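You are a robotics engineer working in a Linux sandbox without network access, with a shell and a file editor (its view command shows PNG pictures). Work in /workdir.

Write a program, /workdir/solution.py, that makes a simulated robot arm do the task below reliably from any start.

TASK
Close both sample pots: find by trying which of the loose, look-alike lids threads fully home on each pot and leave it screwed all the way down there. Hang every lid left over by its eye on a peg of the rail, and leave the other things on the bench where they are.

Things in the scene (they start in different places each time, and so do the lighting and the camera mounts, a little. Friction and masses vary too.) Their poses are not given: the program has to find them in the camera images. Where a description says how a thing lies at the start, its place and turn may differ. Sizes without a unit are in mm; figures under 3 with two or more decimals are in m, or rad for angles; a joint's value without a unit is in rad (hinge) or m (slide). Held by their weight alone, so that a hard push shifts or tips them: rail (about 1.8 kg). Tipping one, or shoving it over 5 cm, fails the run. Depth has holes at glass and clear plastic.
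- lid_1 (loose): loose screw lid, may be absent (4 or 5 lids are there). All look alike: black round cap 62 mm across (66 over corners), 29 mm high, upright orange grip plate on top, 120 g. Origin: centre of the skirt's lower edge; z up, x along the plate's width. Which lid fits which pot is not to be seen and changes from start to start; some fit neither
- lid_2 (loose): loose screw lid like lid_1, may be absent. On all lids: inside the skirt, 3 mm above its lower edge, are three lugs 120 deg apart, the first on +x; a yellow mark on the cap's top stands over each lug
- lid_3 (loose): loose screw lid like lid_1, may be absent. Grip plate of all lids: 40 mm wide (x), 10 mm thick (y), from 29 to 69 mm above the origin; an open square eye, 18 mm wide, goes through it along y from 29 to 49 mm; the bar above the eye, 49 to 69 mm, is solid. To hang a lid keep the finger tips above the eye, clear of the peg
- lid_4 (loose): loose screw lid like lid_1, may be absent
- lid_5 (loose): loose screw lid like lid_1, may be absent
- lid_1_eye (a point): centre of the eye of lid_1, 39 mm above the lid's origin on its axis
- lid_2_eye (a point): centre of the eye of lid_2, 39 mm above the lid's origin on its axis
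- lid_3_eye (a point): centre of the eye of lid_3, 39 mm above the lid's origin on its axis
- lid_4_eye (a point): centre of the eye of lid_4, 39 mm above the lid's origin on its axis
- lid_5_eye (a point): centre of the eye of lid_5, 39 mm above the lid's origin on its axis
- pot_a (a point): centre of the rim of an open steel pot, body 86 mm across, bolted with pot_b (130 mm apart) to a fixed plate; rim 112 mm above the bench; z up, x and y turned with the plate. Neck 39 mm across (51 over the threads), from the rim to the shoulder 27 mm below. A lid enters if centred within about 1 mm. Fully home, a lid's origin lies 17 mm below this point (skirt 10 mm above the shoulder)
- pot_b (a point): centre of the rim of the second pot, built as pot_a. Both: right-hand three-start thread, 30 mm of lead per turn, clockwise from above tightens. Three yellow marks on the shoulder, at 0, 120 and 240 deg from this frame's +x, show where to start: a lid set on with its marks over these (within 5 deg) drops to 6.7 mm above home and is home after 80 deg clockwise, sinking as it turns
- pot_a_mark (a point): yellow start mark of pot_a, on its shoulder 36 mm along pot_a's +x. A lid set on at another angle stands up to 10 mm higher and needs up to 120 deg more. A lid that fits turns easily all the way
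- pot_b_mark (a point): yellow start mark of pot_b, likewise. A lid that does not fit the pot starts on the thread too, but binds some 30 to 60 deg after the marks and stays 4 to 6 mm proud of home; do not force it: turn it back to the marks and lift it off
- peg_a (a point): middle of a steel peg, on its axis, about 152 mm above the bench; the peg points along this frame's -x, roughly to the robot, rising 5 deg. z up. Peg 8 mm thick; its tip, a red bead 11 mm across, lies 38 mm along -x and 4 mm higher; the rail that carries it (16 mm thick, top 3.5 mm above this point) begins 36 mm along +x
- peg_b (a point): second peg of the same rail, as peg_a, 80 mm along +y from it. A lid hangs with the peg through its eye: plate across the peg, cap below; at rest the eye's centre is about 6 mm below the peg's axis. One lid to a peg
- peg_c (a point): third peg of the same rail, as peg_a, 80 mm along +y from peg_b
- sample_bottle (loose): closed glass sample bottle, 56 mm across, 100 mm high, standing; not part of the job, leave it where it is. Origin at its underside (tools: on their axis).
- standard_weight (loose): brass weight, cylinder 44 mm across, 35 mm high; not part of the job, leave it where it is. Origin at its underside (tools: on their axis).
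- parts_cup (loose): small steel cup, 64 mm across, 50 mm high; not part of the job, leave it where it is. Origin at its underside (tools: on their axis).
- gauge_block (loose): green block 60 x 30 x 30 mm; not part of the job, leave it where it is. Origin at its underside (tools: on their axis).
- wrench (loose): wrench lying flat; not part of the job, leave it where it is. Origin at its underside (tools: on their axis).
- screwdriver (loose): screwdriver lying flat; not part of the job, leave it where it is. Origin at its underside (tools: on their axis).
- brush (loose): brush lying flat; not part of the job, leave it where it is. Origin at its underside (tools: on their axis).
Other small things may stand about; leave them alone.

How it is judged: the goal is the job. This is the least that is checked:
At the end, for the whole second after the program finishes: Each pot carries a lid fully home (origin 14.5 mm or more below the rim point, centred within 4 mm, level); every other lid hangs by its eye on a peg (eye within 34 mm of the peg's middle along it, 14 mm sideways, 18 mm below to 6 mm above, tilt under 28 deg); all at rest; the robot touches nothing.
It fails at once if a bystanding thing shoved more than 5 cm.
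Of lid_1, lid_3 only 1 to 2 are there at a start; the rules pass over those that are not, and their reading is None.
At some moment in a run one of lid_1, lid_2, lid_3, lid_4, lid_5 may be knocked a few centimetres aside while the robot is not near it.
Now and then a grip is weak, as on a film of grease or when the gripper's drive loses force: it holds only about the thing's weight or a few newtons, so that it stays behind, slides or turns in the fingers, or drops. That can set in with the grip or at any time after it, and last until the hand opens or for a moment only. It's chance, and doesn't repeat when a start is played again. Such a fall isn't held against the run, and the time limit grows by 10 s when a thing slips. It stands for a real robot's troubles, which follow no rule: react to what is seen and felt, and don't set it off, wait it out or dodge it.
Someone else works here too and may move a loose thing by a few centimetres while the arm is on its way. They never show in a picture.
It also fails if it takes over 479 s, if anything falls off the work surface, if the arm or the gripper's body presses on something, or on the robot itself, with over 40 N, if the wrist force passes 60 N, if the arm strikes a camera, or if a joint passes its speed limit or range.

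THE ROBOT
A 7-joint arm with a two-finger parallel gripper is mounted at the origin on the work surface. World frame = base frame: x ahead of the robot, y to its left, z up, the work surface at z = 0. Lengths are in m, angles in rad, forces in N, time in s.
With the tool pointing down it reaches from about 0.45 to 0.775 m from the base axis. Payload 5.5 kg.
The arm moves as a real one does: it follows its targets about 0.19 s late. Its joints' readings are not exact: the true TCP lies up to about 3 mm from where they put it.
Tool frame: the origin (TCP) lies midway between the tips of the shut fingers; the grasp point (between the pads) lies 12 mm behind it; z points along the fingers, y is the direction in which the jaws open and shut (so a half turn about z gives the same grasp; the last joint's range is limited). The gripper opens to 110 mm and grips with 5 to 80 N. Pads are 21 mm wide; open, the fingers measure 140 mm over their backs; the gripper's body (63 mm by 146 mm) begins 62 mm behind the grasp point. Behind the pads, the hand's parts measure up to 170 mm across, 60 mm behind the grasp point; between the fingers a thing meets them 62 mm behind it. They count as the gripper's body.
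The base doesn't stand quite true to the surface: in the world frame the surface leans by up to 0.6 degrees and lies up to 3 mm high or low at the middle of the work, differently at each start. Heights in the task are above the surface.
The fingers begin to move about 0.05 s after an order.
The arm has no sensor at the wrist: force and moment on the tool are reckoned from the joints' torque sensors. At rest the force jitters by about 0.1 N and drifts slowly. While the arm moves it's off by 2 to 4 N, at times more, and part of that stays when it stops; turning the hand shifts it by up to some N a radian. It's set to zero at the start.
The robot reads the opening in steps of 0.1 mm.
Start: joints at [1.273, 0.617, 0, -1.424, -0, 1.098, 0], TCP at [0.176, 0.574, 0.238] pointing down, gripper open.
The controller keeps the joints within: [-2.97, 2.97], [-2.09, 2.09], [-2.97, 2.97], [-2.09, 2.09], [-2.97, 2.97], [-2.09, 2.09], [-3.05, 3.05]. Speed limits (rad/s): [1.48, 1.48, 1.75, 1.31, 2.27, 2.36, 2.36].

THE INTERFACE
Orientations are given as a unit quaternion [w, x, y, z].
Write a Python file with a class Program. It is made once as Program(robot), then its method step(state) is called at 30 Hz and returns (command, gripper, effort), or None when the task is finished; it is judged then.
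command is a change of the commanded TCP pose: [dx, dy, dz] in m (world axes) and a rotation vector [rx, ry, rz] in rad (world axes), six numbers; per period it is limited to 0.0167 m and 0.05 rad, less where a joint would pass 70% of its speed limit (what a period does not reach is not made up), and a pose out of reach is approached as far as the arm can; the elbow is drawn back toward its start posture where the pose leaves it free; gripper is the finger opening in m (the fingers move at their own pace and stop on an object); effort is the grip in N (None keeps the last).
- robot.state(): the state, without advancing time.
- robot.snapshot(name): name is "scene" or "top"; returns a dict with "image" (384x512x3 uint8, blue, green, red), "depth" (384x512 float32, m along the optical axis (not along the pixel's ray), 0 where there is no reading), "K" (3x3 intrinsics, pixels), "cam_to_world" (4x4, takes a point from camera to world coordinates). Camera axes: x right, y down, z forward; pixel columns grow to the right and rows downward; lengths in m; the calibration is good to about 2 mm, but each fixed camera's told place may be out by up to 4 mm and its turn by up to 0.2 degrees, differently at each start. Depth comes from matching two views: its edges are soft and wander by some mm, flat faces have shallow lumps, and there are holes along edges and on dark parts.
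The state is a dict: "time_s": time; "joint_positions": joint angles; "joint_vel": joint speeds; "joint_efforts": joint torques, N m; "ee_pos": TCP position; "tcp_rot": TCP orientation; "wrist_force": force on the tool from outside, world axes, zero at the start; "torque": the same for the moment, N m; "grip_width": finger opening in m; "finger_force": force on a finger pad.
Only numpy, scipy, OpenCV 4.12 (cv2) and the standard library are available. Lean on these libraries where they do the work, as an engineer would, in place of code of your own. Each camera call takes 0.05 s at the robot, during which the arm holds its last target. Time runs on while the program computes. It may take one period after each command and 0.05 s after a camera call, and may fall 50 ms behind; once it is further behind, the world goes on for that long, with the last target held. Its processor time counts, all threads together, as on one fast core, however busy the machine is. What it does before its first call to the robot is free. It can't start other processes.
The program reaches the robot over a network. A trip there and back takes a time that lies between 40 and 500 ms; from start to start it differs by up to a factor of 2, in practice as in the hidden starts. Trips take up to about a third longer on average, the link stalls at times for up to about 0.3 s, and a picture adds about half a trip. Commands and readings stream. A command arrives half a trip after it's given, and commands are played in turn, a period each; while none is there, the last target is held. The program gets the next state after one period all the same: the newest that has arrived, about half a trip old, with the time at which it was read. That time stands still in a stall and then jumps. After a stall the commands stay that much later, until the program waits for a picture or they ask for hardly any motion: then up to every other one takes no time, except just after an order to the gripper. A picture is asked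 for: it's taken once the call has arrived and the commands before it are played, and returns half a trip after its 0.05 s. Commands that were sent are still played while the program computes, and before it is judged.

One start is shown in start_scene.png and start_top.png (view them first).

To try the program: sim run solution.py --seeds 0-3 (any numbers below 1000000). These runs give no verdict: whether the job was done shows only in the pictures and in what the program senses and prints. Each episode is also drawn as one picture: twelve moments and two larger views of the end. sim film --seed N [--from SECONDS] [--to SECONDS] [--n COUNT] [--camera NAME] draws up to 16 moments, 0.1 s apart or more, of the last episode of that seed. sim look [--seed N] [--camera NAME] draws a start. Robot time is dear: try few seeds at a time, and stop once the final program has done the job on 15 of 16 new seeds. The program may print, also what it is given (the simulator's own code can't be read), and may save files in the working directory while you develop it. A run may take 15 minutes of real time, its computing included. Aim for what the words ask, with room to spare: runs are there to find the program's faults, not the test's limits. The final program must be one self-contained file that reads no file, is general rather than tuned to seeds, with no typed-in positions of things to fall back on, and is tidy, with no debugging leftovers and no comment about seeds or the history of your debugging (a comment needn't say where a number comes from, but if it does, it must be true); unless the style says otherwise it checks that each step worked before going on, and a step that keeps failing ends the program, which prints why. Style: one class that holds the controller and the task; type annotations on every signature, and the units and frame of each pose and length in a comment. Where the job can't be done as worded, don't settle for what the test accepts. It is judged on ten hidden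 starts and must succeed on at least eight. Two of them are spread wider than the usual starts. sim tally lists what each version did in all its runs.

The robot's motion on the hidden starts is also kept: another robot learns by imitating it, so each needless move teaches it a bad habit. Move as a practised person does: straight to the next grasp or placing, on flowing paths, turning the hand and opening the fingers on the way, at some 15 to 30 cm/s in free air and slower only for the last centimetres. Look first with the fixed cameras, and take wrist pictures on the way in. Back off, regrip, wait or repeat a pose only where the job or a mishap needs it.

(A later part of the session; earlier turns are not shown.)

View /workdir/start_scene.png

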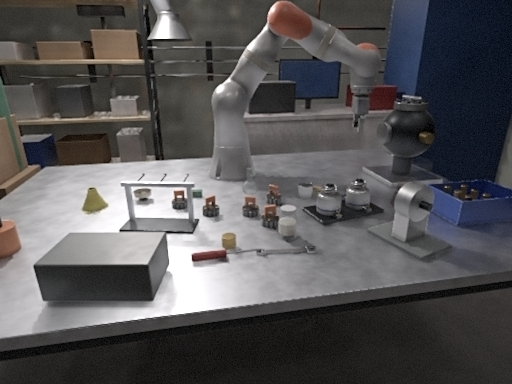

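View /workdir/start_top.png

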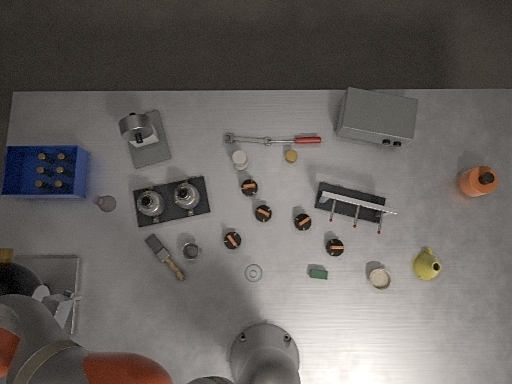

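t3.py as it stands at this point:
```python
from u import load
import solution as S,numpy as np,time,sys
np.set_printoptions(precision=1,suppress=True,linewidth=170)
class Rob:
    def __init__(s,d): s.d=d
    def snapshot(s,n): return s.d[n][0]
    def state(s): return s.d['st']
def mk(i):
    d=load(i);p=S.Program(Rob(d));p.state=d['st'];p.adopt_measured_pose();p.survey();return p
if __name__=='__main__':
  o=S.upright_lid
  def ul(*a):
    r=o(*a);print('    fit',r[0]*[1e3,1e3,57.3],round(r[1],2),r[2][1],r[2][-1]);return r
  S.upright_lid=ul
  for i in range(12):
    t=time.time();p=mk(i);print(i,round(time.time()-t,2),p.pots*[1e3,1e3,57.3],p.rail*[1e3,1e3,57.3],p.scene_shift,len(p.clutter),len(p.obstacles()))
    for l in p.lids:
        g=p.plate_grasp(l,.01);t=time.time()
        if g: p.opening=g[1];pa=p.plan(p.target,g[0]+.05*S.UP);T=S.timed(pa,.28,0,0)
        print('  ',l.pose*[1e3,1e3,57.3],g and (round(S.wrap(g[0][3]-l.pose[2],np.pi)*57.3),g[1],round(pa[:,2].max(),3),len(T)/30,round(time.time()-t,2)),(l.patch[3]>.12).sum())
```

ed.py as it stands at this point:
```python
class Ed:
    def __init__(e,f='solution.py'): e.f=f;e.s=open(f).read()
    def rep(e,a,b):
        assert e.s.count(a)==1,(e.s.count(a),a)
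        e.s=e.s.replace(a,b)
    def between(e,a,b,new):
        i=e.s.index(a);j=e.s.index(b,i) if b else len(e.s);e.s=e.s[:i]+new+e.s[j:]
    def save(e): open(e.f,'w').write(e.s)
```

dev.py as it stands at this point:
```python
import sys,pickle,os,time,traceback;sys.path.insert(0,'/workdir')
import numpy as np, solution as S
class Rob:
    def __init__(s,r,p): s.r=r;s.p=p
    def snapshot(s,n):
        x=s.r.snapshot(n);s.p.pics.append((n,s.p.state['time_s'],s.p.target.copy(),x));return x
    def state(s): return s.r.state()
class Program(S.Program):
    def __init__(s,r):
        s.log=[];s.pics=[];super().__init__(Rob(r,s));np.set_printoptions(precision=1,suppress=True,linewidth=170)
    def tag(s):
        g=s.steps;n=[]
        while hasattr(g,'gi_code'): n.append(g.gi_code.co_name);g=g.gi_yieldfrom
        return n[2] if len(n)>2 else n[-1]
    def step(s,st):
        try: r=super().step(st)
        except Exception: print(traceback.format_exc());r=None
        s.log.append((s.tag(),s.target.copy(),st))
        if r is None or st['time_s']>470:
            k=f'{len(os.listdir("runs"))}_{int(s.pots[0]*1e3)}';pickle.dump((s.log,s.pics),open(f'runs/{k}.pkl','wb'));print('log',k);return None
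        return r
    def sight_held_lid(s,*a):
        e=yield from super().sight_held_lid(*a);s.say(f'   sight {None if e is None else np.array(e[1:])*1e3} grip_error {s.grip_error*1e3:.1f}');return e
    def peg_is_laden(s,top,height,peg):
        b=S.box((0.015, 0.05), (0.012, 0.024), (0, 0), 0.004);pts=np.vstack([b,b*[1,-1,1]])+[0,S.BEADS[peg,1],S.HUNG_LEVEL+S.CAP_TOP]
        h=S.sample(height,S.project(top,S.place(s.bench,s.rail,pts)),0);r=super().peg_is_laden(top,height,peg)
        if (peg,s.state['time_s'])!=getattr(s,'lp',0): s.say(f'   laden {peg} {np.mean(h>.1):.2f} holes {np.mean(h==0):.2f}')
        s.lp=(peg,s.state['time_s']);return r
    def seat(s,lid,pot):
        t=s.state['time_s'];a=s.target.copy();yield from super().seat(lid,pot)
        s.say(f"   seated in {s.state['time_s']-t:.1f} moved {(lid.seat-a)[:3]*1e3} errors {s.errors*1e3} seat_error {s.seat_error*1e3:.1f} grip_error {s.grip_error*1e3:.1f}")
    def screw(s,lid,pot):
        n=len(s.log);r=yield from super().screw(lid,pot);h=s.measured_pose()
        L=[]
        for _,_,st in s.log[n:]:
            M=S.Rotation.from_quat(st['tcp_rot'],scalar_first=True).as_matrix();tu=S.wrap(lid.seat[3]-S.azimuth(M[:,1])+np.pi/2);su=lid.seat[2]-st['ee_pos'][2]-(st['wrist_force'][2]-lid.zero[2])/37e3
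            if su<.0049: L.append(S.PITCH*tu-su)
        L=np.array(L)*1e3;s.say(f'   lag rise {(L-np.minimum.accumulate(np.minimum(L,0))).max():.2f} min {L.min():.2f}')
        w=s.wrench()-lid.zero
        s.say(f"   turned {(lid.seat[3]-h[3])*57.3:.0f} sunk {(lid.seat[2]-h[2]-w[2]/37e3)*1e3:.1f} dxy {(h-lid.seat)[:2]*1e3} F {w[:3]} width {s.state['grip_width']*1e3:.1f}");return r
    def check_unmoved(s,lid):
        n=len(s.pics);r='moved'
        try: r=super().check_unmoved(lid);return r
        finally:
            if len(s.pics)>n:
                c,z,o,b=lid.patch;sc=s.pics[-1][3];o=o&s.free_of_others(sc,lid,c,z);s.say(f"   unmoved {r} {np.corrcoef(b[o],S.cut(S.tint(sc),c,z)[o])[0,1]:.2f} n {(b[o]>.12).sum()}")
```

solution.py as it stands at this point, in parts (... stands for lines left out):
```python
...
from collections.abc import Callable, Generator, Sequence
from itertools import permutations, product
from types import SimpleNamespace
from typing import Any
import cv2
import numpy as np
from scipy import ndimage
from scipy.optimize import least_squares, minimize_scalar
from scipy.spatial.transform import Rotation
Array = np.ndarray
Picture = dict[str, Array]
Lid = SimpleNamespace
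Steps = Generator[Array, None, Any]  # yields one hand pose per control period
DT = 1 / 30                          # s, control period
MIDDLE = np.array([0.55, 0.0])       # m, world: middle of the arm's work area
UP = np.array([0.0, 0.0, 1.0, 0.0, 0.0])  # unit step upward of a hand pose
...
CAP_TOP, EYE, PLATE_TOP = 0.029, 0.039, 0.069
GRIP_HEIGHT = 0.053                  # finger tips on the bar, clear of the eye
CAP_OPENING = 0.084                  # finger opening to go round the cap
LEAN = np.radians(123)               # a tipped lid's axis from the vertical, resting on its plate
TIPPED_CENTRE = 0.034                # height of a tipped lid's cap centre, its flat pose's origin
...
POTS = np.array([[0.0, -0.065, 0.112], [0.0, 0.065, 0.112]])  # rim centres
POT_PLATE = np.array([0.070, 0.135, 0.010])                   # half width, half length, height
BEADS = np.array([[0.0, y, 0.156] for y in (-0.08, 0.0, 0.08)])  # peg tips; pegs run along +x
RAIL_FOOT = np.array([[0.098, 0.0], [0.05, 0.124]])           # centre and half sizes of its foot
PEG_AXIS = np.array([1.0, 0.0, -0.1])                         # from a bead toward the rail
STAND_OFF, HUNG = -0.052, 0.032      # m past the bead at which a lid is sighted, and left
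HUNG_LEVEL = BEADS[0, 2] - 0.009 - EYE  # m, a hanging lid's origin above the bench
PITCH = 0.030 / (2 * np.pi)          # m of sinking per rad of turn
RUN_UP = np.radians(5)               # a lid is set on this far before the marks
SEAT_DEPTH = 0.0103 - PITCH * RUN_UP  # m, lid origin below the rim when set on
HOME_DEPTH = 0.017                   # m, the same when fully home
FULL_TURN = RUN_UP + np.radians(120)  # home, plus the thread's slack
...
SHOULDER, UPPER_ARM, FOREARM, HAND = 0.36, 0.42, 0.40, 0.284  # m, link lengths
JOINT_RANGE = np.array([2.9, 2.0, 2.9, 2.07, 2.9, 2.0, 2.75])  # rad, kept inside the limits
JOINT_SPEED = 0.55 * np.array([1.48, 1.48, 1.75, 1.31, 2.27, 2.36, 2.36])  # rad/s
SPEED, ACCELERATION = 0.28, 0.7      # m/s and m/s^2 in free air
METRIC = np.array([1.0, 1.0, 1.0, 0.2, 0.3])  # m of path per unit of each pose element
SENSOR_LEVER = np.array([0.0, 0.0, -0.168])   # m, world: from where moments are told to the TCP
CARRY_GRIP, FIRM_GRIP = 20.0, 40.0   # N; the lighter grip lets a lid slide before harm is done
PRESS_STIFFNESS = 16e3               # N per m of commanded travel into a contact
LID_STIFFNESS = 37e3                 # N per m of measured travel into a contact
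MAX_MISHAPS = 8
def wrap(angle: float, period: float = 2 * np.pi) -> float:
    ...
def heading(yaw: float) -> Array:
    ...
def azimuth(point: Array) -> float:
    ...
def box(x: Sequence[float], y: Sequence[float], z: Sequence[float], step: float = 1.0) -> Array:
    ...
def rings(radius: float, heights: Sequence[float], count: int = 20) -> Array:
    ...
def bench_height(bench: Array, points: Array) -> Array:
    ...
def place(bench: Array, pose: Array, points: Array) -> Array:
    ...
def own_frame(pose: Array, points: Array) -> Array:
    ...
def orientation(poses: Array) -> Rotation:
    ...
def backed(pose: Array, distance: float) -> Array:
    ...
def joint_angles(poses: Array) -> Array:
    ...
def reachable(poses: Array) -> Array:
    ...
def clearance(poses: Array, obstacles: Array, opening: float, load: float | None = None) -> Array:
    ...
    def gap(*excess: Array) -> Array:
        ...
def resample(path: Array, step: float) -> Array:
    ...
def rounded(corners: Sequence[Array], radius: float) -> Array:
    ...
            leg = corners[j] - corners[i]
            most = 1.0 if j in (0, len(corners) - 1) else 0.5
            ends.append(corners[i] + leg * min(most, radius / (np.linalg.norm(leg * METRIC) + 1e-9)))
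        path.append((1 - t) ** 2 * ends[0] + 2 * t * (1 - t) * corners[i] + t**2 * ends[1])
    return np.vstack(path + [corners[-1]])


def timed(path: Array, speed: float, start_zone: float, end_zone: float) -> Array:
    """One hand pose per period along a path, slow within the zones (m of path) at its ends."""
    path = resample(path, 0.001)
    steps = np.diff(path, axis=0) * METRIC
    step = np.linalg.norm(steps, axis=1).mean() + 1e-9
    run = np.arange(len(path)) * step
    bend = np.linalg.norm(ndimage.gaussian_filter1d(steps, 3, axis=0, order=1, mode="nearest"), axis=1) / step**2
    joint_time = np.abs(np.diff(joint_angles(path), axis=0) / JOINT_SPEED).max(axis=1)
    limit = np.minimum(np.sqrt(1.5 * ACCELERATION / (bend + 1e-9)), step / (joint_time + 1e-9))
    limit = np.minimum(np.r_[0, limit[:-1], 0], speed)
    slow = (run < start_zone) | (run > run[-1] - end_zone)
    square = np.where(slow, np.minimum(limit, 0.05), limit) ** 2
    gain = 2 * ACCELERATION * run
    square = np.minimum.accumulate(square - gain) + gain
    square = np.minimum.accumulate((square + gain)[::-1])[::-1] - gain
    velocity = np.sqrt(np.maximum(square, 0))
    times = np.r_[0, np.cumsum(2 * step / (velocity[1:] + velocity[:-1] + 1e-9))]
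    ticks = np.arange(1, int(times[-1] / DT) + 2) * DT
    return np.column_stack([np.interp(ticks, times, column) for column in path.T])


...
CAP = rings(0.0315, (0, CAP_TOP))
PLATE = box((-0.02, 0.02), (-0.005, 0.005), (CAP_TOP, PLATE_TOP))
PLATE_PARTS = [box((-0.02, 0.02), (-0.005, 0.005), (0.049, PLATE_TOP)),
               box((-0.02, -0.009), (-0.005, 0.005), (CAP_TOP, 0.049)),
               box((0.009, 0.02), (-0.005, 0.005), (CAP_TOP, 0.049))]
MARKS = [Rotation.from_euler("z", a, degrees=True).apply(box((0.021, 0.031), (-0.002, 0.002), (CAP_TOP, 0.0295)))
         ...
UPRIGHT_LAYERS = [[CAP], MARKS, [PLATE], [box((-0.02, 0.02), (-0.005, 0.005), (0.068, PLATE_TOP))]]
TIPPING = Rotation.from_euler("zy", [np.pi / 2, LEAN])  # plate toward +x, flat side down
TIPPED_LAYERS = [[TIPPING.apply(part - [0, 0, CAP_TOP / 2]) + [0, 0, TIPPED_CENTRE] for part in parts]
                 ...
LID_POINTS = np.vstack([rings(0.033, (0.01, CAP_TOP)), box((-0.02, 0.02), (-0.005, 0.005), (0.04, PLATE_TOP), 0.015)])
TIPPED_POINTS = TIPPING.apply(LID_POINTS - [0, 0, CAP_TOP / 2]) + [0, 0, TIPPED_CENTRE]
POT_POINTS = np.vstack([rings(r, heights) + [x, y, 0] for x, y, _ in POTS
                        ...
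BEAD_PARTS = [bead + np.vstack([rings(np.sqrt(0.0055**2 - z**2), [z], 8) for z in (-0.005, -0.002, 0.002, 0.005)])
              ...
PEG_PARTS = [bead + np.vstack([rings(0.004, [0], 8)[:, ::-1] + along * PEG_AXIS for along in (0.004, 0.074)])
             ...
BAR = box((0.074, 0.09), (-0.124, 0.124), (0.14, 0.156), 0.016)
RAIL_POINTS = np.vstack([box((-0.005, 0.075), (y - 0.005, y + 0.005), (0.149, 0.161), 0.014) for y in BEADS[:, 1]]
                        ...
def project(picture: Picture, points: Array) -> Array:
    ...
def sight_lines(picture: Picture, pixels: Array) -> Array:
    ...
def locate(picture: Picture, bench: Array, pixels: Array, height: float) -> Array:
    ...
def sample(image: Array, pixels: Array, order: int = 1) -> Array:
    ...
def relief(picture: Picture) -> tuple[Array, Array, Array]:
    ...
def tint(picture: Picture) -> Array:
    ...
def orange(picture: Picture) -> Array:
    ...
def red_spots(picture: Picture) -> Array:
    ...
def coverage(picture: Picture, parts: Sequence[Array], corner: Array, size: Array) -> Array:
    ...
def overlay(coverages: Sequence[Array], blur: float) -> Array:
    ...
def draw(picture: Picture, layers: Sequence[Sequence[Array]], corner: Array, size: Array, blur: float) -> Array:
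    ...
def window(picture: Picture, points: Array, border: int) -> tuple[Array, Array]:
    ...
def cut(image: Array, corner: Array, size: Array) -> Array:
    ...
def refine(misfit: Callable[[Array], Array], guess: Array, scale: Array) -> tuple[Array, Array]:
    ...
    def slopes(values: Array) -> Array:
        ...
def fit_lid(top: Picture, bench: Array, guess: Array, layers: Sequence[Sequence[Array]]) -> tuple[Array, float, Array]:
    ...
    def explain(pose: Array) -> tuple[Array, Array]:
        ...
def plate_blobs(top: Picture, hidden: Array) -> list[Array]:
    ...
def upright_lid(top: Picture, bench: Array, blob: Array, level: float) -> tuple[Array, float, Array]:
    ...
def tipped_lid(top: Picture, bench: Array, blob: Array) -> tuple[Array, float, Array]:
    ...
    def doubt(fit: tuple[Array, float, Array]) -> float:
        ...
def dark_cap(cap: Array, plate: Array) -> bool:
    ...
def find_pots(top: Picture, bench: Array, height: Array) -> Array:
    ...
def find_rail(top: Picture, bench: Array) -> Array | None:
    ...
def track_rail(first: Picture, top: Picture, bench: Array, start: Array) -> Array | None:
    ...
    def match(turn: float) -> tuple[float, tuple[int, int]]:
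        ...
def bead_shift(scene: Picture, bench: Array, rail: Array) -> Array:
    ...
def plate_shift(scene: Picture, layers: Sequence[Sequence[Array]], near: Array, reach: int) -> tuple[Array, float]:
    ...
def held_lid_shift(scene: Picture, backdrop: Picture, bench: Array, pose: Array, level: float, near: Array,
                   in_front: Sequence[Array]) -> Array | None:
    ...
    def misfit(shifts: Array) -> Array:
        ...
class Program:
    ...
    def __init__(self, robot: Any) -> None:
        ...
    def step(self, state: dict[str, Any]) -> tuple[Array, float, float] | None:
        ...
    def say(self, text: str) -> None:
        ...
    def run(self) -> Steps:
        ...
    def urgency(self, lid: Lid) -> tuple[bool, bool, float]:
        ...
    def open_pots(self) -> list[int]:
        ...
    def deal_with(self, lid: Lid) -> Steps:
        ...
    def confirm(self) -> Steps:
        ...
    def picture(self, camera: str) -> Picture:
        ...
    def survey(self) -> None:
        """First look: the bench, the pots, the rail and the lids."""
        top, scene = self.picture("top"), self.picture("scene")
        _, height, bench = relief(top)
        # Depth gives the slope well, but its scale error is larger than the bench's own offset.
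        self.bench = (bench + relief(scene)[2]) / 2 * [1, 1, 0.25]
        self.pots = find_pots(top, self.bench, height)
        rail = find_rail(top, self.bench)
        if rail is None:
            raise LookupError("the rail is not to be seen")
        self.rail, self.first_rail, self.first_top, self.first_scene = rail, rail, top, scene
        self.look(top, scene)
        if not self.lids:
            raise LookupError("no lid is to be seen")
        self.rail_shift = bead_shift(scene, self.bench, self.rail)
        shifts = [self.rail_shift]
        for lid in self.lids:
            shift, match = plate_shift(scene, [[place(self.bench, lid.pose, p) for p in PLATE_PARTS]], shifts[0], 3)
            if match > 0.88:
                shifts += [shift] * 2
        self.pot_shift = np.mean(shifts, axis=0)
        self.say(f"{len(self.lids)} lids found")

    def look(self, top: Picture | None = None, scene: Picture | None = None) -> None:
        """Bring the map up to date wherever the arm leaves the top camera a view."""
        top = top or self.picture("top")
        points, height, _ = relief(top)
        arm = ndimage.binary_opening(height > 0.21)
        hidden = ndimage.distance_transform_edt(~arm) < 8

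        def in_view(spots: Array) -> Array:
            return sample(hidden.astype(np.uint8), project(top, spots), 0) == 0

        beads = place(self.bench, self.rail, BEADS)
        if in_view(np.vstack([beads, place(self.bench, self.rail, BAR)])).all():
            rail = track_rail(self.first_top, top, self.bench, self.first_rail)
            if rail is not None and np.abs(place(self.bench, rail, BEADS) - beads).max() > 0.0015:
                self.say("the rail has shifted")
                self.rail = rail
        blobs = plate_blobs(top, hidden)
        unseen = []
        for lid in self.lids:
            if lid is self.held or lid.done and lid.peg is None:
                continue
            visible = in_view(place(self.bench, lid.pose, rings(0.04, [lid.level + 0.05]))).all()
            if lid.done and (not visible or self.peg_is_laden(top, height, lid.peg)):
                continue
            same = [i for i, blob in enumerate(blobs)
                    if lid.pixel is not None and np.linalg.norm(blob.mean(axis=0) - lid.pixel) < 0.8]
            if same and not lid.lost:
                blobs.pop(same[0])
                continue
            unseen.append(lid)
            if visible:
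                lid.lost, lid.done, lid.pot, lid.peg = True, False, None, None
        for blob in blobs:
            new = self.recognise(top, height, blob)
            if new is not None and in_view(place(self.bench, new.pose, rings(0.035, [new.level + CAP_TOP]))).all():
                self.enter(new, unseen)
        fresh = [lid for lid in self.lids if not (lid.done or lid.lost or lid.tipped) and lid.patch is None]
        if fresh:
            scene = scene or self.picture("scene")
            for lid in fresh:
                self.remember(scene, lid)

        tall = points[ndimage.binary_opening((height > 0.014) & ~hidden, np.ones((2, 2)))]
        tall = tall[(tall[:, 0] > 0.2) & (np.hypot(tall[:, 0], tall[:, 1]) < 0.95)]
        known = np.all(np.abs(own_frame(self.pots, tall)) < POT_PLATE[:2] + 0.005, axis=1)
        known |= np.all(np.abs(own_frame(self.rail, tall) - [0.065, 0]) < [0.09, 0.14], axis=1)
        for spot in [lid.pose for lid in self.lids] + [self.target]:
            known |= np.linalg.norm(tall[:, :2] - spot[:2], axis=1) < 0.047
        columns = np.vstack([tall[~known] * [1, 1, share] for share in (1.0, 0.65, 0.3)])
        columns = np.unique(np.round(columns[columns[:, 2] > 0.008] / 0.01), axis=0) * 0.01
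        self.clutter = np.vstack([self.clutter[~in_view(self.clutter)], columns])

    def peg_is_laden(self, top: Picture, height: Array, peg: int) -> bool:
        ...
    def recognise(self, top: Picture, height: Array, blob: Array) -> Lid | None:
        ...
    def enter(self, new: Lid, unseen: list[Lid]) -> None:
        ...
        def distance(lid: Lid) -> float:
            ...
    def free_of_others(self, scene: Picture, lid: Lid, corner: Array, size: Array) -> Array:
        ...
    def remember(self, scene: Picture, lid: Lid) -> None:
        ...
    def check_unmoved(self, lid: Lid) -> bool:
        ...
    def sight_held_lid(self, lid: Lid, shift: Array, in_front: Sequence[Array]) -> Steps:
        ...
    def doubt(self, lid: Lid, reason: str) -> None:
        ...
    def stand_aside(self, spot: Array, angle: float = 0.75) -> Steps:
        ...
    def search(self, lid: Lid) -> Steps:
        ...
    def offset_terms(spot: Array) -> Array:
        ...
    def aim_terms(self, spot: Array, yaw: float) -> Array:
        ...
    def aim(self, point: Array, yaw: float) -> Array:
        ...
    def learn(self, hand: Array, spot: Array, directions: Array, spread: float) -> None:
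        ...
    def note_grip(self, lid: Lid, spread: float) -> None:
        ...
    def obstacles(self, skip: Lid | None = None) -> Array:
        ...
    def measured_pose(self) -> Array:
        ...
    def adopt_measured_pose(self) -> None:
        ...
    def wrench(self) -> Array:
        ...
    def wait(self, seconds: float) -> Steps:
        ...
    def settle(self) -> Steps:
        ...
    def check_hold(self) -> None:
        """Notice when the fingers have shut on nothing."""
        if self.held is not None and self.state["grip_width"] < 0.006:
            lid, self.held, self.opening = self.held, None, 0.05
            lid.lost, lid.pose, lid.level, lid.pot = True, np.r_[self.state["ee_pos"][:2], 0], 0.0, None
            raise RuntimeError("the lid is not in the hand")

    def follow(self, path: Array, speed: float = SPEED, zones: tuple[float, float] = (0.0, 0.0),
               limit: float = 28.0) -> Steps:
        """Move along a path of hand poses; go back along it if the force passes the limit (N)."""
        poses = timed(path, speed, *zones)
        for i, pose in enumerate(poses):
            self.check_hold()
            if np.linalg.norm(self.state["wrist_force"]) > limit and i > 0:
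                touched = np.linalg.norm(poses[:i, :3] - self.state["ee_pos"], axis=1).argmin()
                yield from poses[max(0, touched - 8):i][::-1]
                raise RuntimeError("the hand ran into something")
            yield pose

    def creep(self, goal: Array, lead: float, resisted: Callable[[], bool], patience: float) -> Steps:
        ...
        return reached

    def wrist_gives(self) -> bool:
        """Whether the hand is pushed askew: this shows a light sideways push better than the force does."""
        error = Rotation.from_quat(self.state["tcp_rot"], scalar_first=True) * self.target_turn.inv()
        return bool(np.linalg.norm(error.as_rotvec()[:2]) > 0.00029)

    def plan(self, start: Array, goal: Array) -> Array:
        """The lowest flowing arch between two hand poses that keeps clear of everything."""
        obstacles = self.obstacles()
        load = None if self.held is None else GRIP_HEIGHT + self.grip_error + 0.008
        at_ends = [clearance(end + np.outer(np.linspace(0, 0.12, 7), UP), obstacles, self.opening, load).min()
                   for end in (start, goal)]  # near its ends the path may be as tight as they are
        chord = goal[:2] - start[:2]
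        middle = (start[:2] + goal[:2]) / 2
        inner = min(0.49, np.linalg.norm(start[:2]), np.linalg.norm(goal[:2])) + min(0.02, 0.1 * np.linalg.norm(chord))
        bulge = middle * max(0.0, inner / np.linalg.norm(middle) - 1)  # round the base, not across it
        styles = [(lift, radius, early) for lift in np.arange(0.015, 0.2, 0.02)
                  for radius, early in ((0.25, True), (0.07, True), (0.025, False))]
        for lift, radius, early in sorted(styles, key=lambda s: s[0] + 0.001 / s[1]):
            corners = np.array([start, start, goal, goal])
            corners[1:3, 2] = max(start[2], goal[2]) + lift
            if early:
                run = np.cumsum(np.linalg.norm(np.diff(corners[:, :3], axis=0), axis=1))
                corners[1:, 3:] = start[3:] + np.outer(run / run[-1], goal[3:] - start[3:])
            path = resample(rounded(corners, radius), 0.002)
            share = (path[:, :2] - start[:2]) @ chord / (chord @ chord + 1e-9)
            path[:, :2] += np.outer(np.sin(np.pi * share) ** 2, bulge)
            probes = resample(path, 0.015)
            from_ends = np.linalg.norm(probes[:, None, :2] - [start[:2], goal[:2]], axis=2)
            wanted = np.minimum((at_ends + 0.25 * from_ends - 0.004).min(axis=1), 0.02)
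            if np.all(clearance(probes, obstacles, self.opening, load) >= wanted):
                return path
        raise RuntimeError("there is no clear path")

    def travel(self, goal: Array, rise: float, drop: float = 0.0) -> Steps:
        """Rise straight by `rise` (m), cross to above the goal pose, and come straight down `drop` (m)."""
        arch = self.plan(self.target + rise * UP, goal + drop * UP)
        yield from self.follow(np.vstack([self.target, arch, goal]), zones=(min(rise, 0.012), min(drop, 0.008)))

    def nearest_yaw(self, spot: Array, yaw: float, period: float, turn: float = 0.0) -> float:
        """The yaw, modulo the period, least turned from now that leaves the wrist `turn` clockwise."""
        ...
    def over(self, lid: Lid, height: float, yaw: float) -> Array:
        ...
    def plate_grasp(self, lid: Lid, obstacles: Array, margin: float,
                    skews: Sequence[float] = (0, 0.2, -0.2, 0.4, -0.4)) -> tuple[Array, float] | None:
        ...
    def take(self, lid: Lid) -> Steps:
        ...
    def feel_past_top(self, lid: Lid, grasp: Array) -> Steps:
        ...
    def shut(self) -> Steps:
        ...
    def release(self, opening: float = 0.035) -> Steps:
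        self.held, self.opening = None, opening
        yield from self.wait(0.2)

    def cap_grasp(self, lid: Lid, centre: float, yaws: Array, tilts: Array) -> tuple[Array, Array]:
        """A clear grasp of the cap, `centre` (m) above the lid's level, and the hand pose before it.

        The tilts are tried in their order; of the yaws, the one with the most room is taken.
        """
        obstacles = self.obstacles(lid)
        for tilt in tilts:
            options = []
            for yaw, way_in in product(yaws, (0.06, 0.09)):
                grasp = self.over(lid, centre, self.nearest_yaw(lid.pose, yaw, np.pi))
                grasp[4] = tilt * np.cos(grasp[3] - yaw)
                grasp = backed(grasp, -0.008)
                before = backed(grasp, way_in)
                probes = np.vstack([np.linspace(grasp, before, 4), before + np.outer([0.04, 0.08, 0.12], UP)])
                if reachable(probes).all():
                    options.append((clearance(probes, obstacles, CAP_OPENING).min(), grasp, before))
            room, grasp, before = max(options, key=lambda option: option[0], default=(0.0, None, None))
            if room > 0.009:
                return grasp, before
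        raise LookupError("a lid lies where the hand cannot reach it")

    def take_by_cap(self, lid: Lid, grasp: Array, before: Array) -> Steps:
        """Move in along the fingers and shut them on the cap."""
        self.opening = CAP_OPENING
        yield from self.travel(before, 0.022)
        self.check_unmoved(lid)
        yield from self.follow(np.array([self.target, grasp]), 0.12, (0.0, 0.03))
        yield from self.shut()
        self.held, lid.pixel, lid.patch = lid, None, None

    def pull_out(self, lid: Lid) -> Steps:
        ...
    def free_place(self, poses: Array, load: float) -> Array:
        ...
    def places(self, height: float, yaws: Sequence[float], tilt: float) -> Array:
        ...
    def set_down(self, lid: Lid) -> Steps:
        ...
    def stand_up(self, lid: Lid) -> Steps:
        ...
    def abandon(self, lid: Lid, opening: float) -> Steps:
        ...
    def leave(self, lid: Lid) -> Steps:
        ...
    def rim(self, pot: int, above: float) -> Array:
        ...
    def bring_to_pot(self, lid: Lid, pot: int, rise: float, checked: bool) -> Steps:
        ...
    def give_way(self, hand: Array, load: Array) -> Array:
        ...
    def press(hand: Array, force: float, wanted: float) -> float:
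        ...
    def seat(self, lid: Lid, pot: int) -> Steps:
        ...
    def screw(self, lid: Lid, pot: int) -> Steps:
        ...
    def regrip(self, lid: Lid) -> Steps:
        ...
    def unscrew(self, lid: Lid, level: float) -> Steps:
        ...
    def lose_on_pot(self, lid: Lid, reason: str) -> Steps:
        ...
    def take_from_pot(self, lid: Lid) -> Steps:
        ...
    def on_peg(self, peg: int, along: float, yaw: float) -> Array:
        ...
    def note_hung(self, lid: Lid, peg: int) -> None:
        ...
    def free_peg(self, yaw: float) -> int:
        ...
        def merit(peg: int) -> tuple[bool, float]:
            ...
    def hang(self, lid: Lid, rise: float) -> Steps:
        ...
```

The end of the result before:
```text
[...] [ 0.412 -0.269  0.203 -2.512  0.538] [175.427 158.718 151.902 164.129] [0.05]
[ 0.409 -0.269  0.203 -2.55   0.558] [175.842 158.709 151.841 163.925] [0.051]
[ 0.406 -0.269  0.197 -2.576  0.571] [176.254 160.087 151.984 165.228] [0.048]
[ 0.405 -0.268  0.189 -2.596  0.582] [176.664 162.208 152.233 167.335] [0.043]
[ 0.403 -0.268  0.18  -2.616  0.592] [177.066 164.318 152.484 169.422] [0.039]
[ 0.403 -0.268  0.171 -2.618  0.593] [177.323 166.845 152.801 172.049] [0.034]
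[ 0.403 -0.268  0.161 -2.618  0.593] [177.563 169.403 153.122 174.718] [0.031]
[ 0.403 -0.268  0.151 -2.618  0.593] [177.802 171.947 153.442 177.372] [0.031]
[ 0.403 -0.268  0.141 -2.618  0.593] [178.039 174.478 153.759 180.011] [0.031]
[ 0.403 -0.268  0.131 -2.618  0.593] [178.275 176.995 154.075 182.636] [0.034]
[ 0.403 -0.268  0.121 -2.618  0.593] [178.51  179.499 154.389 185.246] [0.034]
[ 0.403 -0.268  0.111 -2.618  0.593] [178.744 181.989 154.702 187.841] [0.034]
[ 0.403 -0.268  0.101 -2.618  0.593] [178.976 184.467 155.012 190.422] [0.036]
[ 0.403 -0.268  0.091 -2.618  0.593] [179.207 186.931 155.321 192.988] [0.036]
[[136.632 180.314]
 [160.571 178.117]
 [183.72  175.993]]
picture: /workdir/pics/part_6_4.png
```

```bash
cd /workdir && python3 -c "
import cv2,numpy as np
im=cv2.imread('pics/part_6_4.png');print(im.shape)
cv2.imwrite('pics/z.png',cv2.resize(np.hstack([im[180:400,k*600+300:k*600+520] for k in range(2)]),None,fx=3,fy=3,interpolation=cv2.INTER_CUBIC))"
```

View /workdir/pics/z.png

```text
(450, 1200, 3)
```

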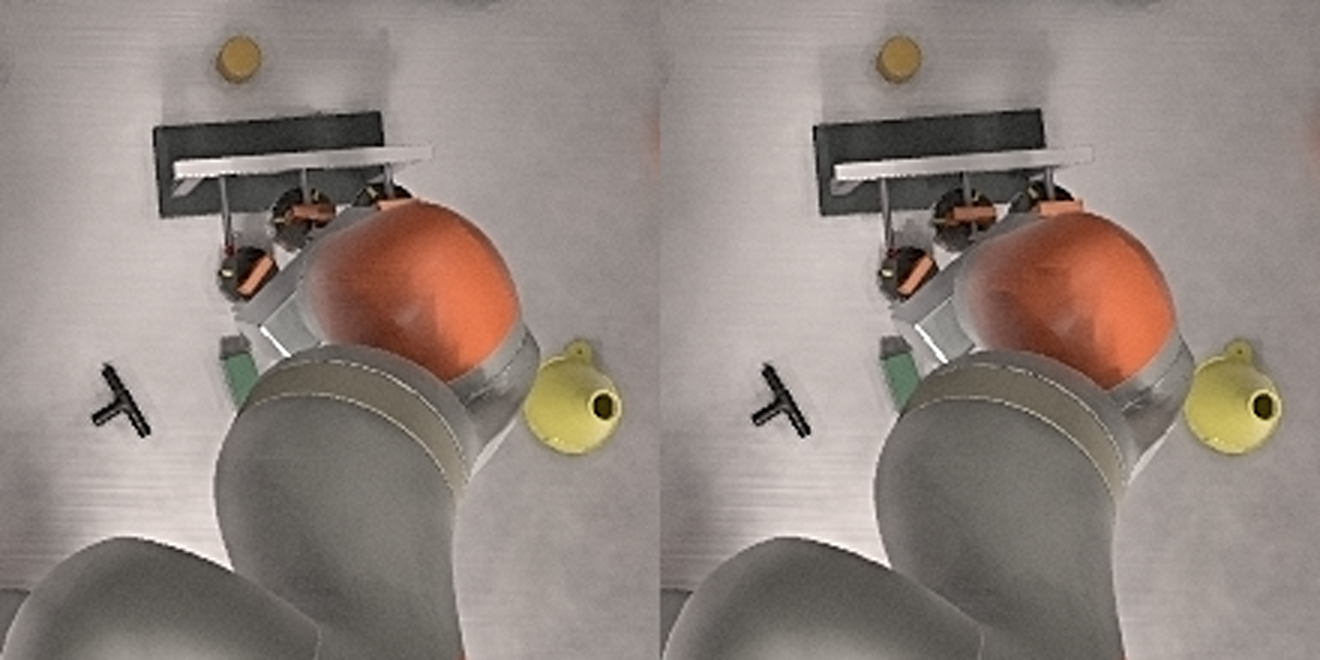

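```bash
cd /workdir && cat > t12.py <<'E'
from t3 import *
from solution import *
import pickle
np.set_printoptions(precision=3,suppress=True,linewidth=170)
p=mk(4)
lid=min(p.lids,key=lambda l:np.linalg.norm(l.pose[:2]-p.rail[:2]))
o=[l for l in p.lids if l is not lid];p.note_hung(o[0],0);p.note_hung(o[1],1);p.lids=[l for l in p.lids if l is not o[2]]
ob=p.obstacles(lid);sc=p.first_scene
for tilt in np.radians([10,18,26,34]):
  for yaw in np.radians([15,30,45,60]):
    for w in (.06,.09):
        g=p.over(lid,.021,yaw);g[4]=-tilt;g=backed(g,-.008);b=backed(g,w)
        sp=np.vstack([np.linspace(g,b,4),b+np.outer([.04,.08,.12],UP)]);de=resample(np.array([g,b,b+.12*UP]),.005)
        c=clearance(de,ob,CAP_OPENING);q=b.copy();q[2]=.165;y=orientation(q).apply([0,1,0])
        print(round(tilt*57.3),round(yaw*57.3),w,reachable(sp).all(),clearance(sp,ob,CAP_OPENING).min().round(4),c.min().round(4),de[c.argmin(),2].round(3),project(sc,q[:3]+np.outer([-.049,.049],y)).ravel().round())
from scipy.spatial import cKDTree
log,_=pickle.load(open('runs/10_556.pkl','rb'));C=np.array([c for _,c,_ in log]);E=np.array([s['ee_pos'] for _,_,s in log])
D=[]
for i in range(40,len(log)):
    pa=resample(C[i-40:i+1],.0005)[:,:3];D.append(np.linalg.norm(pa-E[i],axis=1).min())
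D=np.array(D);print(np.percentile(D,[50,90,99,100]),[(log[i+40][0],log[i+40][2]['time_s'].__round__(1),D[i].round(4)) for i in np.argsort(-D)[:40:5]])
E
python3 t12.py
```

```text
   0.0 s  4 lids found
10 15 0.06 True 0.0 0.0 0.015 [157. 175. 184. 171.]
10 15 0.09 True 0.0 0.0 0.015 [157. 174. 184. 171.]
10 30 0.06 True 0.0 0.0 0.015 [158. 176. 182. 170.]
10 30 0.09 True 0.0 0.0 0.015 [157. 175. 182. 170.]
10 45 0.06 True 0.0 0.0 0.015 [159. 177. 180. 170.]
10 45 0.09 True 0.0 0.0 0.015 [158. 176. 179. 170.]
10 60 0.06 True 0.0 0.0 0.015 [161. 177. 177. 170.]
10 60 0.09 True 0.0 0.0 0.015 [160. 177. 175. 169.]
18 15 0.06 True 0.0079 0.0079 0.015 [157. 174. 184. 171.]
18 15 0.09 True 0.0079 0.0079 0.029 [156. 174. 183. 170.]
18 30 0.06 True 0.0 0.0 0.015 [157. 175. 181. 170.]
18 30 0.09 True 0.0 0.0 0.015 [156. 175. 180. 169.]
18 45 0.06 True 0.0 0.0 0.015 [158. 176. 178. 170.]
18 45 0.09 True 0.0 0.0 0.015 [156. 176. 177. 169.]
18 60 0.06 True 0.0 0.0 0.015 [160. 177. 175. 169.]
18 60 0.09 True 0.0 0.0 0.015 [157. 177. 173. 169.]
26 15 0.06 False 0.0193 0.0189 0.146 [156. 174. 183. 170.]
26 15 0.09 False 0.0198 0.0198 0.02 [156. 173. 182. 169.]
26 30 0.06 True 0.0075 0.0069 0.146 [156. 175. 180. 170.]
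26 30 0.09 True 0.0075 0.0075 0.015 [154. 174. 179. 169.]
26 45 0.06 True 0.0 0.0 0.015 [156. 176. 177. 169.]
26 45 0.09 True 0.0 0.0 0.015 [154. 175. 175. 169.]
26 60 0.06 True 0.0 0.0 0.015 [158. 177. 173. 169.]
26 60 0.09 True 0.0 0.0 0.015 [155. 177. 170. 169.]
34 15 0.06 False 0.026 0.0261 0.157 [156. 173. 183. 170.]
34 15 0.09 False 0.0308 0.0308 0.016 [155. 172. 182. 169.]
34 30 0.06 True 0.014 0.014 0.157 [155. 175. 180. 169.]
34 30 0.09 True 0.0194 0.0194 0.02 [153. 174. 177. 168.]
34 45 0.06 True 0.0027 0.0024 0.157 [155. 176. 176. 169.]
34 45 0.09 True 0.0063 0.0063 0.024 [152. 175. 173. 168.]
34 60 0.06 True 0.0 0.0 0.016 [157. 177. 172. 169.]
34 60 0.09 True 0.0 0.0 0.016 [152. 176. 168. 169.]
[0.    0.001 0.004 0.005] [('take', 46.7, np.float64(0.0049)), ('take', 46.7, np.float64(0.0047)), ('take', 91.6, np.float64(0.0046)), ('take_from_pot', 21.0, np.float64(0.0044)), ('seat', 32.0, np.float64(0.0041)), ('take', 46.8, np.float64(0.0039)), ('bring_to_pot', 49.9, np.float64(0.0038)), ('bring_to_pot', 94.7, np.float64(0.0037))]
```

```bash
cd /workdir && cat > p4.py <<'E'
from ed import Ed
e=Ed()
e.rep('''def timed(path: Array, speed: float, start_zone: float, end_zone: float) -> Array:
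    """One hand pose per period along a path, slow within the zones (m of path) at its ends."""
''','''def timed(path: Array, speed: float | Array, start_zone: float, end_zone: float) -> Array:
    """One hand pose per period along a path, slow within the zones (m of path) at its ends.

    `speed` (m/s) is one limit for the whole path, or several spread evenly along it.
    """
''')
e.rep('''    limit = np.minimum(np.r_[0, limit[:-1], 0], speed)
''','''    speed = np.atleast_1d(speed)
    limit = np.minimum(np.r_[0, limit[:-1], 0], np.interp(run, np.linspace(0, run[-1], len(speed)), speed))
''')
e.rep('''    def follow(self, path: Array, speed: float = SPEED,''','''    def follow(self, path: Array, speed: float | Array = SPEED,''')
e.rep('''    def plan(self, start: Array, goal: Array) -> Array:
        """The lowest flowing arch between two hand poses that keeps clear of everything."""
        obstacles = self.obstacles()
        load = None if self.held is None else GRIP_HEIGHT + self.grip_error + 0.008
        at_ends = [clearance(end + np.outer(np.linspace(0, 0.12, 7), UP), obstacles, self.opening, load).min()
                   for end in (start, goal)]  # near its ends the path may be as tight as they are
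''','''    def room(self, poses: Array, obstacles: Array) -> Array:
        """Clearance (m) of the hand at these poses, with its present opening and load."""
        load = None if self.held is None else GRIP_HEIGHT + self.grip_error + 0.008
        return clearance(poses, obstacles, self.opening, load)

    def plan(self, start: Array, goal: Array, obstacles: Array) -> Array:
        """The lowest flowing arch between two hand poses that keeps clear of the obstacles (m, world)."""
        at_ends = [self.room(end + np.outer(np.linspace(0, 0.15, 16), UP), obstacles).min()
                   for end in (start, goal)]  # near its ends the path may be as tight as they are
''')
e.rep('''            probes = resample(path, 0.015)
            from_ends = np.linalg.norm(probes[:, None, :2] - [start[:2], goal[:2]], axis=2)
            wanted = np.minimum((at_ends + 0.25 * from_ends - 0.004).min(axis=1), 0.02)
            if np.all(clearance(probes, obstacles, self.opening, load) >= wanted):
''','''            probes = resample(path, 0.012)
            from_ends = np.linalg.norm((probes[:, None] - [start, goal]) * METRIC * (1 - UP), axis=2)
            wanted = np.minimum((at_ends + 0.35 * from_ends - 0.002).min(axis=1), 0.023)
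            if np.all(self.room(probes, obstacles) >= wanted):
''')
e.rep('''        """Rise straight by `rise` (m), cross to above the goal pose, and come straight down `drop` (m)."""
        arch = self.plan(self.target + rise * UP, goal + drop * UP)
        yield from self.follow(np.vstack([self.target, arch, goal]), zones=(min(rise, 0.012), min(drop, 0.008)))
''','''        """Rise straight by `rise` (m), cross to above the goal pose, and come straight down `drop` (m)."""
        obstacles = self.obstacles()
        path = np.vstack([self.target, self.plan(self.target + rise * UP, goal + drop * UP, obstacles), goal])
        speeds = np.interp(self.room(resample(path, 0.01), obstacles), (0.01, 0.024), (0.08, SPEED))
        yield from self.follow(path, speeds, (min(rise, 0.012), min(drop, 0.008)))
''')
e.between('''        The tilts are tried in their order;''','''    def take_by_cap''','''        The tilts are tried in their order until a grasp has ample room; the one with most is taken.
        """
        obstacles, options = self.obstacles(lid), [(0.0, self.target, self.target)]
        for tilt in tilts:
            for yaw, way_in in product(yaws, (0.06, 0.09)):
                grasp = self.over(lid, centre, self.nearest_yaw(lid.pose, yaw, np.pi))
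                grasp[4] = tilt * np.cos(grasp[3] - yaw)
                grasp = backed(grasp, -0.008)
                before = backed(grasp, way_in)
                probes = resample(np.array([grasp, before, before + 0.12 * UP]), 0.02)
                if reachable(probes).all():
                    options.append((clearance(probes, obstacles, CAP_OPENING).min(), grasp, before))
            room, grasp, before = max(options, key=lambda option: option[0])
            if room > 0.016:
                break
        if room < 0.007:
            raise LookupError("a lid lies where the hand cannot reach it")
        return grasp, before

''')
e.rep('''        top, scene = self.picture("top"), self.picture("scene")
''','''        scene, top = self.picture("scene"), self.picture("top")
''')
e.rep('''        """Bring the map up to date wherever the arm leaves the top camera a view."""
''','''        """Bring the map up to date wherever the arm leaves the top camera a view.

        The scene picture is the older of the two, so that a lid moved in between fails its check.
        """
''')
e.rep('''        if fresh:
            scene = scene or self.picture("scene")
            for lid in fresh:
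                self.remember(scene, lid)
''','''        if fresh and scene is None:
            return self.look(scene=self.picture("scene"))
        for lid in fresh:
            self.remember(scene, lid)
''')
e.save()
d=Ed('dev.py')
d.rep("x=s.r.snapshot(n);s.p.pics.append((n,s.p.state['time_s'],s.p.target.copy(),x));return x","x=s.r.snapshot(n);s.p.pics.append((n,s.p.state['time_s'],s.p.target.copy(),x));s.p.out('p',s.p.pics[-1]);return x")
d.rep("    def tag(s):","""    def out(s,k,x):
        if not hasattr(s,'f'): s.name=f'r{int(x[3]["image"].sum())%100000}';s.f=open(f'runs/{s.name}.inc','wb');print('log',s.name)
        pickle.dump((k,x),s.f);s.f.flush()
    def tag(s):""")
d.between("        if r is None or st","        return r\n","        s.out('l',s.log[-1])\n")
d.save()
E
python3 p4.py; cat > conv.py <<'E'
import pickle,glob,os
for f in glob.glob('runs/*.inc'):
    L={'l':[],'p':[]};h=open(f,'rb')
    try:
        while 1: k,x=pickle.load(h);L[k].append(x)
    except Exception: pass
    pickle.dump((L['l'],L['p']),open(f[:-4]+'.pkl','wb'));os.remove(f)
E
cat > t13.py <<'E'
# dry run of all transfers on the stored starts
from t3 import *
from solution import *
np.set_printoptions(precision=3,suppress=True,linewidth=170)
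def go(p,g,name):
    t=time.process_time();n=0;zm=0;P=[]
    try:
        for q in g: p.target=q.copy();P.append(q.copy())
    except Exception as ex: print('   !!',name,repr(ex));return
    P=np.array(P);print(f'{name} {len(P)/30:.1f}s z{P[:,2].max():.2f} j4 {-joint_angles(P)[:,3].min():.2f} cpu{time.process_time()-t:.2f}',end=' | ')
for i in range(12):
    p=mk(i);p.state=dict(p.state,grip_width=.01);p.check_unmoved=lambda l:True;p.say=lambda t:print('['+t+']',end=' ');k=0
    while True:
        loose=[l for l in p.lids if not l.done]
        if not loose: break
        l=min(loose,key=p.urgency);go(p,p.take(l),'take')
        if p.held is None: break
        for pot in (0,1):
            yaw=p.nearest_yaw(p.rim(pot,0),p.pots[2],2*np.pi/3,FULL_TURN)
            go(p,p.travel(p.aim(p.rim(pot,.02),yaw),.015) if pot==0 else p.travel(p.aim(p.rim(pot,0),yaw),.022,.012),'pot');p.target=p.aim(p.rim(pot,-.01),yaw)
        if k<3:
            yaw=p.nearest_yaw(p.rail,p.rail[2]+np.pi/2,np.pi);peg=p.free_peg(yaw);go(p,p.travel(p.on_peg(peg,STAND_OFF,yaw)+.018*UP,.022),'peg');p.target=p.on_peg(peg,HUNG,yaw);p.note_hung(l,peg)
        else: p.lids=[o for o in p.lids if o is not l]
        k+=1;p.held=None;p.opening=.035;print()
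E
python3 t13.py
```

```text
   0.0 s  4 lids found
take 4.1s z0.27 j4 1.94 cpu0.03 | pot 1.8s z0.20 j4 1.94 cpu0.02 | pot 1.5s z0.22 j4 1.51 cpu0.02 | peg 4.3s z0.28 j4 1.69 cpu0.43 | 
take 3.9s z0.20 j4 1.67 cpu0.03 | pot 2.7s z0.20 j4 1.67 cpu0.03 | pot 1.5s z0.22 j4 1.51 cpu0.02 | peg 4.0s z0.28 j4 1.72 cpu0.38 | 
take 3.3s z0.20 j4 2.01 cpu0.02 | pot 2.2s z0.20 j4 2.01 cpu0.02 | pot 1.5s z0.22 j4 1.51 cpu0.02 | peg 3.7s z0.24 j4 1.81 cpu0.25 | 
take 3.6s z0.20 j4 1.66 cpu0.03 | pot 1.8s z0.20 j4 1.66 cpu0.02 | pot 1.5s z0.22 j4 1.51 cpu0.02 | 
   0.0 s  4 lids found
take 4.5s z0.27 j4 1.68 cpu0.04 | pot 1.6s z0.20 j4 1.61 cpu0.01 | pot 1.5s z0.21 j4 1.50 cpu0.01 | peg 3.6s z0.20 j4 1.83 cpu0.04 | 
take 3.2s z0.20 j4 2.01 cpu0.02 | pot 2.7s z0.20 j4 2.01 cpu0.03 | pot 1.5s z0.21 j4 1.50 cpu0.01 | peg 3.4s z0.20 j4 1.84 cpu0.03 | 
take 3.1s z0.20 j4 1.92 cpu0.02 | pot 2.2s z0.20 j4 1.92 cpu0.02 | pot 1.5s z0.21 j4 1.50 cpu0.01 | peg 3.0s z0.20 j4 1.83 cpu0.03 | 
[pulling a lid out of a tight place] take 9.3s z0.20 j4 2.02 cpu0.53 | pot 3.0s z0.20 j4 1.73 cpu0.04 | pot 1.5s z0.21 j4 1.50 cpu0.02 | 
   0.0 s  4 lids found
take 5.0s z0.27 j4 1.88 cpu0.04 | pot 2.9s z0.20 j4 1.88 cpu0.03 | pot 1.5s z0.22 j4 1.60 cpu0.01 | peg 4.6s z0.28 j4 1.71 cpu0.39 | 
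take 3.5s z0.20 j4 1.34 cpu0.05 | pot 2.9s z0.20 j4 1.62 cpu0.09 | pot 1.5s z0.22 j4 1.60 cpu0.01 | peg 4.3s z0.28 j4 1.79 cpu0.33 | 
take 3.2s z0.20 j4 1.77 cpu0.02 | pot 2.7s z0.20 j4 1.77 cpu0.03 | pot 1.5s z0.22 j4 1.60 cpu0.01 | peg 4.0s z0.24 j4 1.94 cpu0.16 | 
take 3.7s z0.20 j4 1.72 cpu0.04 | pot 2.0s z0.20 j4 1.58 cpu0.02 | pot 1.5s z0.22 j4 1.60 cpu0.01 | 
   0.0 s  5 lids found
take 4.4s z0.27 j4 1.87 cpu0.03 | pot 1.6s z0.20 j4 1.87 cpu0.01 | pot 1.5s z0.21 j4 1.47 cpu0.01 | peg 2.9s z0.20 j4 1.62 cpu0.04 | 
take 2.9s z0.20 j4 1.59 cpu0.02 | pot 2.1s z0.20 j4 1.59 cpu0.02 | pot 1.5s z0.21 j4 1.47 cpu0.02 | peg 3.4s z0.20 j4 1.69 cpu0.13 | 
take 3.4s z0.20 j4 1.90 cpu0.02 | pot 2.4s z0.20 j4 1.90 cpu0.03 | pot 1.5s z0.21 j4 1.47 cpu0.01 | peg 3.2s z0.20 j4 1.66 cpu0.08 | 
take 3.6s z0.20 j4 1.24 cpu0.04 | pot 1.7s z0.20 j4 1.46 cpu0.01 | pot 1.5s z0.21 j4 1.47 cpu0.01 | 
[pulling a lid out of a tight place] take 10.5s z0.19 j4 2.00 cpu0.59 | pot 2.8s z0.20 j4 1.68 cpu0.04 | pot 1.5s z0.21 j4 1.47 cpu0.01 | 
   0.0 s  4 lids found
take 4.6s z0.27 j4 1.90 cpu0.03 | pot 2.0s z0.20 j4 1.90 cpu0.01 | pot 1.6s z0.21 j4 1.53 cpu0.01 | peg 4.4s z0.28 j4 1.73 cpu0.27 | 
take 3.3s z0.20 j4 1.76 cpu0.02 | pot 2.5s z0.20 j4 1.76 cpu0.03 | pot 1.6s z0.21 j4 1.53 cpu0.01 | peg 3.8s z0.24 j4 1.93 cpu0.16 | 
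take 3.1s z0.20 j4 1.71 cpu0.02 | pot 2.8s z0.20 j4 1.53 cpu0.05 | pot 1.6s z0.21 j4 1.53 cpu0.01 | peg 4.1s z0.28 j4 1.79 cpu0.20 | 
[pulling a lid out of a tight place] take 10.0s z0.20 j4 2.02 cpu0.49 | pot 5.1s z0.28 j4 1.78 cpu0.32 | pot 1.6s z0.21 j4 1.53 cpu0.01 | 
   0.0 s  4 lids found
take 4.3s z0.27 j4 1.91 cpu0.02 | pot 2.1s z0.20 j4 1.91 cpu0.01 | pot 1.5s z0.21 j4 1.66 cpu0.01 | peg 4.8s z0.28 j4 1.69 cpu0.29 | 
take 4.1s z0.20 j4 1.94 cpu0.02 | pot 3.3s z0.20 j4 1.94 cpu0.03 | pot 1.5s z0.21 j4 1.66 cpu0.01 | peg 4.4s z0.24 j4 1.79 cpu0.25 | 
take 4.1s z0.20 j4 1.91 cpu0.03 | pot 2.0s z0.20 j4 1.91 cpu0.01 | pot 1.5s z0.21 j4 1.66 cpu0.01 | peg 4.1s z0.24 j4 1.84 cpu0.16 | 
take 3.9s z0.20 j4 1.70 cpu0.03 | pot 1.8s z0.20 j4 1.65 cpu0.01 | pot 1.5s z0.21 j4 1.66 cpu0.01 | 
   0.0 s  4 lids found
take 4.7s z0.27 j4 1.93 cpu0.03 | pot 1.8s z0.20 j4 1.93 cpu0.02 | pot 1.5s z0.21 j4 1.45 cpu0.02 | peg 2.9s z0.20 j4 1.59 cpu0.05 | 
take 2.9s z0.20 j4 1.70 cpu0.02 | pot 2.2s z0.20 j4 1.70 cpu0.02 | pot 1.5s z0.21 j4 1.45 cpu0.02 | peg 2.6s z0.20 j4 1.54 cpu0.04 | 
take 3.3s z0.20 j4 1.96 cpu0.02 | pot 2.7s z0.20 j4 1.96 cpu0.04 | pot 1.5s z0.21 j4 1.45 cpu0.02 | peg 2.5s z0.20 j4 1.47 cpu0.03 | 
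[pulling a lid out of a tight place] take 8.7s z0.20 j4 1.60 cpu0.28 | pot 1.8s z0.20 j4 1.54 cpu0.02 | pot 1.5s z0.21 j4 1.45 cpu0.02 | 
   0.0 s  4 lids found
take 4.8s z0.27 j4 1.70 cpu0.05 | pot 2.6s z0.20 j4 1.66 cpu0.04 | pot 1.5s z0.22 j4 1.55 cpu0.01 | peg 4.2s z0.28 j4 1.68 cpu0.35 | 
take 3.8s z0.20 j4 1.94 cpu0.04 | pot 2.0s z0.20 j4 1.94 cpu0.02 | pot 1.5s z0.22 j4 1.55 cpu0.02 | peg 3.9s z0.28 j4 1.69 cpu0.30 | 
take 3.7s z0.20 j4 1.38 cpu0.04 | pot 2.5s z0.20 j4 1.54 cpu0.03 | pot 1.5s z0.22 j4 1.55 cpu0.01 | peg 3.6s z0.24 j4 1.77 cpu0.13 | 
[pulling a lid out of a tight place] take 9.4s z0.20 j4 2.07 cpu0.22 | pot 3.4s z0.20 j4 1.82 cpu0.05 | pot 1.5s z0.22 j4 1.55 cpu0.01 | 
   0.0 s  4 lids found
take 4.5s z0.27 j4 2.00 cpu0.03 | pot 1.9s z0.20 j4 2.00 cpu0.01 | pot 1.5s z0.21 j4 1.22 cpu0.02 | peg 4.1s z0.24 j4 1.64 cpu0.46 | 
take 3.5s z0.20 j4 1.67 cpu0.02 | pot 2.0s z0.20 j4 1.67 cpu0.02 | pot 1.5s z0.21 j4 1.22 cpu0.02 | peg 3.8s z0.24 j4 1.64 cpu0.35 | 
take 3.4s z0.20 j4 1.32 cpu0.03 | pot 1.8s z0.20 j4 1.29 cpu0.01 | pot 1.5s z0.21 j4 1.22 cpu0.02 | peg 3.6s z0.24 j4 1.64 cpu0.27 | 
take 3.2s z0.20 j4 1.88 cpu0.02 | pot 2.0s z0.20 j4 1.88 cpu0.01 | pot 1.5s z0.21 j4 1.22 cpu0.01 | 
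   0.0 s  4 lids found
take 4.4s z0.27 j4 1.92 cpu0.02 | pot 1.7s z0.20 j4 1.92 cpu0.01 | pot 1.5s z0.21 j4 1.39 cpu0.01 | peg 3.7s z0.24 j4 1.67 cpu0.13 | 
take 3.5s z0.20 j4 1.86 cpu0.02 | pot 2.0s z0.20 j4 1.86 cpu0.01 | pot 1.5s z0.21 j4 1.39 cpu0.01 | peg 3.4s z0.24 j4 1.65 cpu0.10 | 
take 3.5s z0.20 j4 1.57 cpu0.02 | pot 1.6s z0.20 j4 1.57 cpu0.01 | pot 1.5s z0.21 j4 1.39 cpu0.01 | peg 3.1s z0.24 j4 1.64 cpu0.08 | 
[pulling a lid out of a tight place] take 8.0s z0.20 j4 1.60 cpu0.18 | pot 1.7s z0.20 j4 1.51 cpu0.01 | pot 1.5s z0.21 j4 1.39 cpu0.01 | 
   0.0 s  5 lids found
take 4.3s z0.27 j4 1.97 cpu0.02 | pot 1.6s z0.20 j4 1.97 cpu0.01 | pot 1.5s z0.21 j4 1.58 cpu0.01 | peg 3.8s z0.20 j4 1.77 cpu0.06 | 
take 3.2s z0.20 j4 1.95 cpu0.02 | pot 2.9s z0.20 j4 1.95 cpu0.04 | pot 1.5s z0.21 j4 1.58 cpu0.01 | peg 3.5s z0.20 j4 1.79 cpu0.05 | 
take 3.2s z0.20 j4 1.33 cpu0.02 | pot 3.0s z0.20 j4 1.58 cpu0.06 | pot 1.5s z0.21 j4 1.58 cpu0.02 | peg 3.3s z0.20 j4 1.80 cpu0.05 | 
take 3.4s z0.20 j4 1.98 cpu0.02 | pot 2.1s z0.20 j4 1.98 cpu0.01 | pot 1.5s z0.21 j4 1.58 cpu0.01 | 
take 3.5s z0.19 j4 1.47 cpu0.02 | pot 1.9s z0.20 j4 1.57 cpu0.02 | pot 1.5s z0.21 j4 1.58 cpu0.01 | 
   0.0 s  5 lids found
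take 4.5s z0.27 j4 1.68 cpu0.03 | pot 2.0s z0.20 j4 1.67 cpu0.01 | pot 1.5s z0.21 j4 1.69 cpu0.01 | peg 4.6s z0.28 j4 1.70 cpu0.22 | 
take 3.4s z0.20 j4 1.64 cpu0.02 | pot 2.9s z0.20 j4 1.76 cpu0.03 | pot 1.5s z0.21 j4 1.69 cpu0.01 | peg 4.3s z0.28 j4 1.78 cpu0.19 | 
take 3.3s z0.20 j4 1.97 cpu0.01 | pot 2.5s z0.20 j4 1.97 cpu0.02 | pot 1.5s z0.21 j4 1.69 cpu0.01 | peg 4.0s z0.24 j4 1.91 cpu0.12 | 
take 3.2s z0.20 j4 1.68 cpu0.02 | pot 2.1s z0.20 j4 1.73 cpu0.02 | pot 1.5s z0.21 j4 1.69 cpu0.01 | 
take 3.7s z0.19 j4 1.91 cpu0.01 | pot 2.1s z0.20 j4 1.91 cpu0.01 | pot 1.5s z0.21 j4 1.69 cpu0.01 |
```

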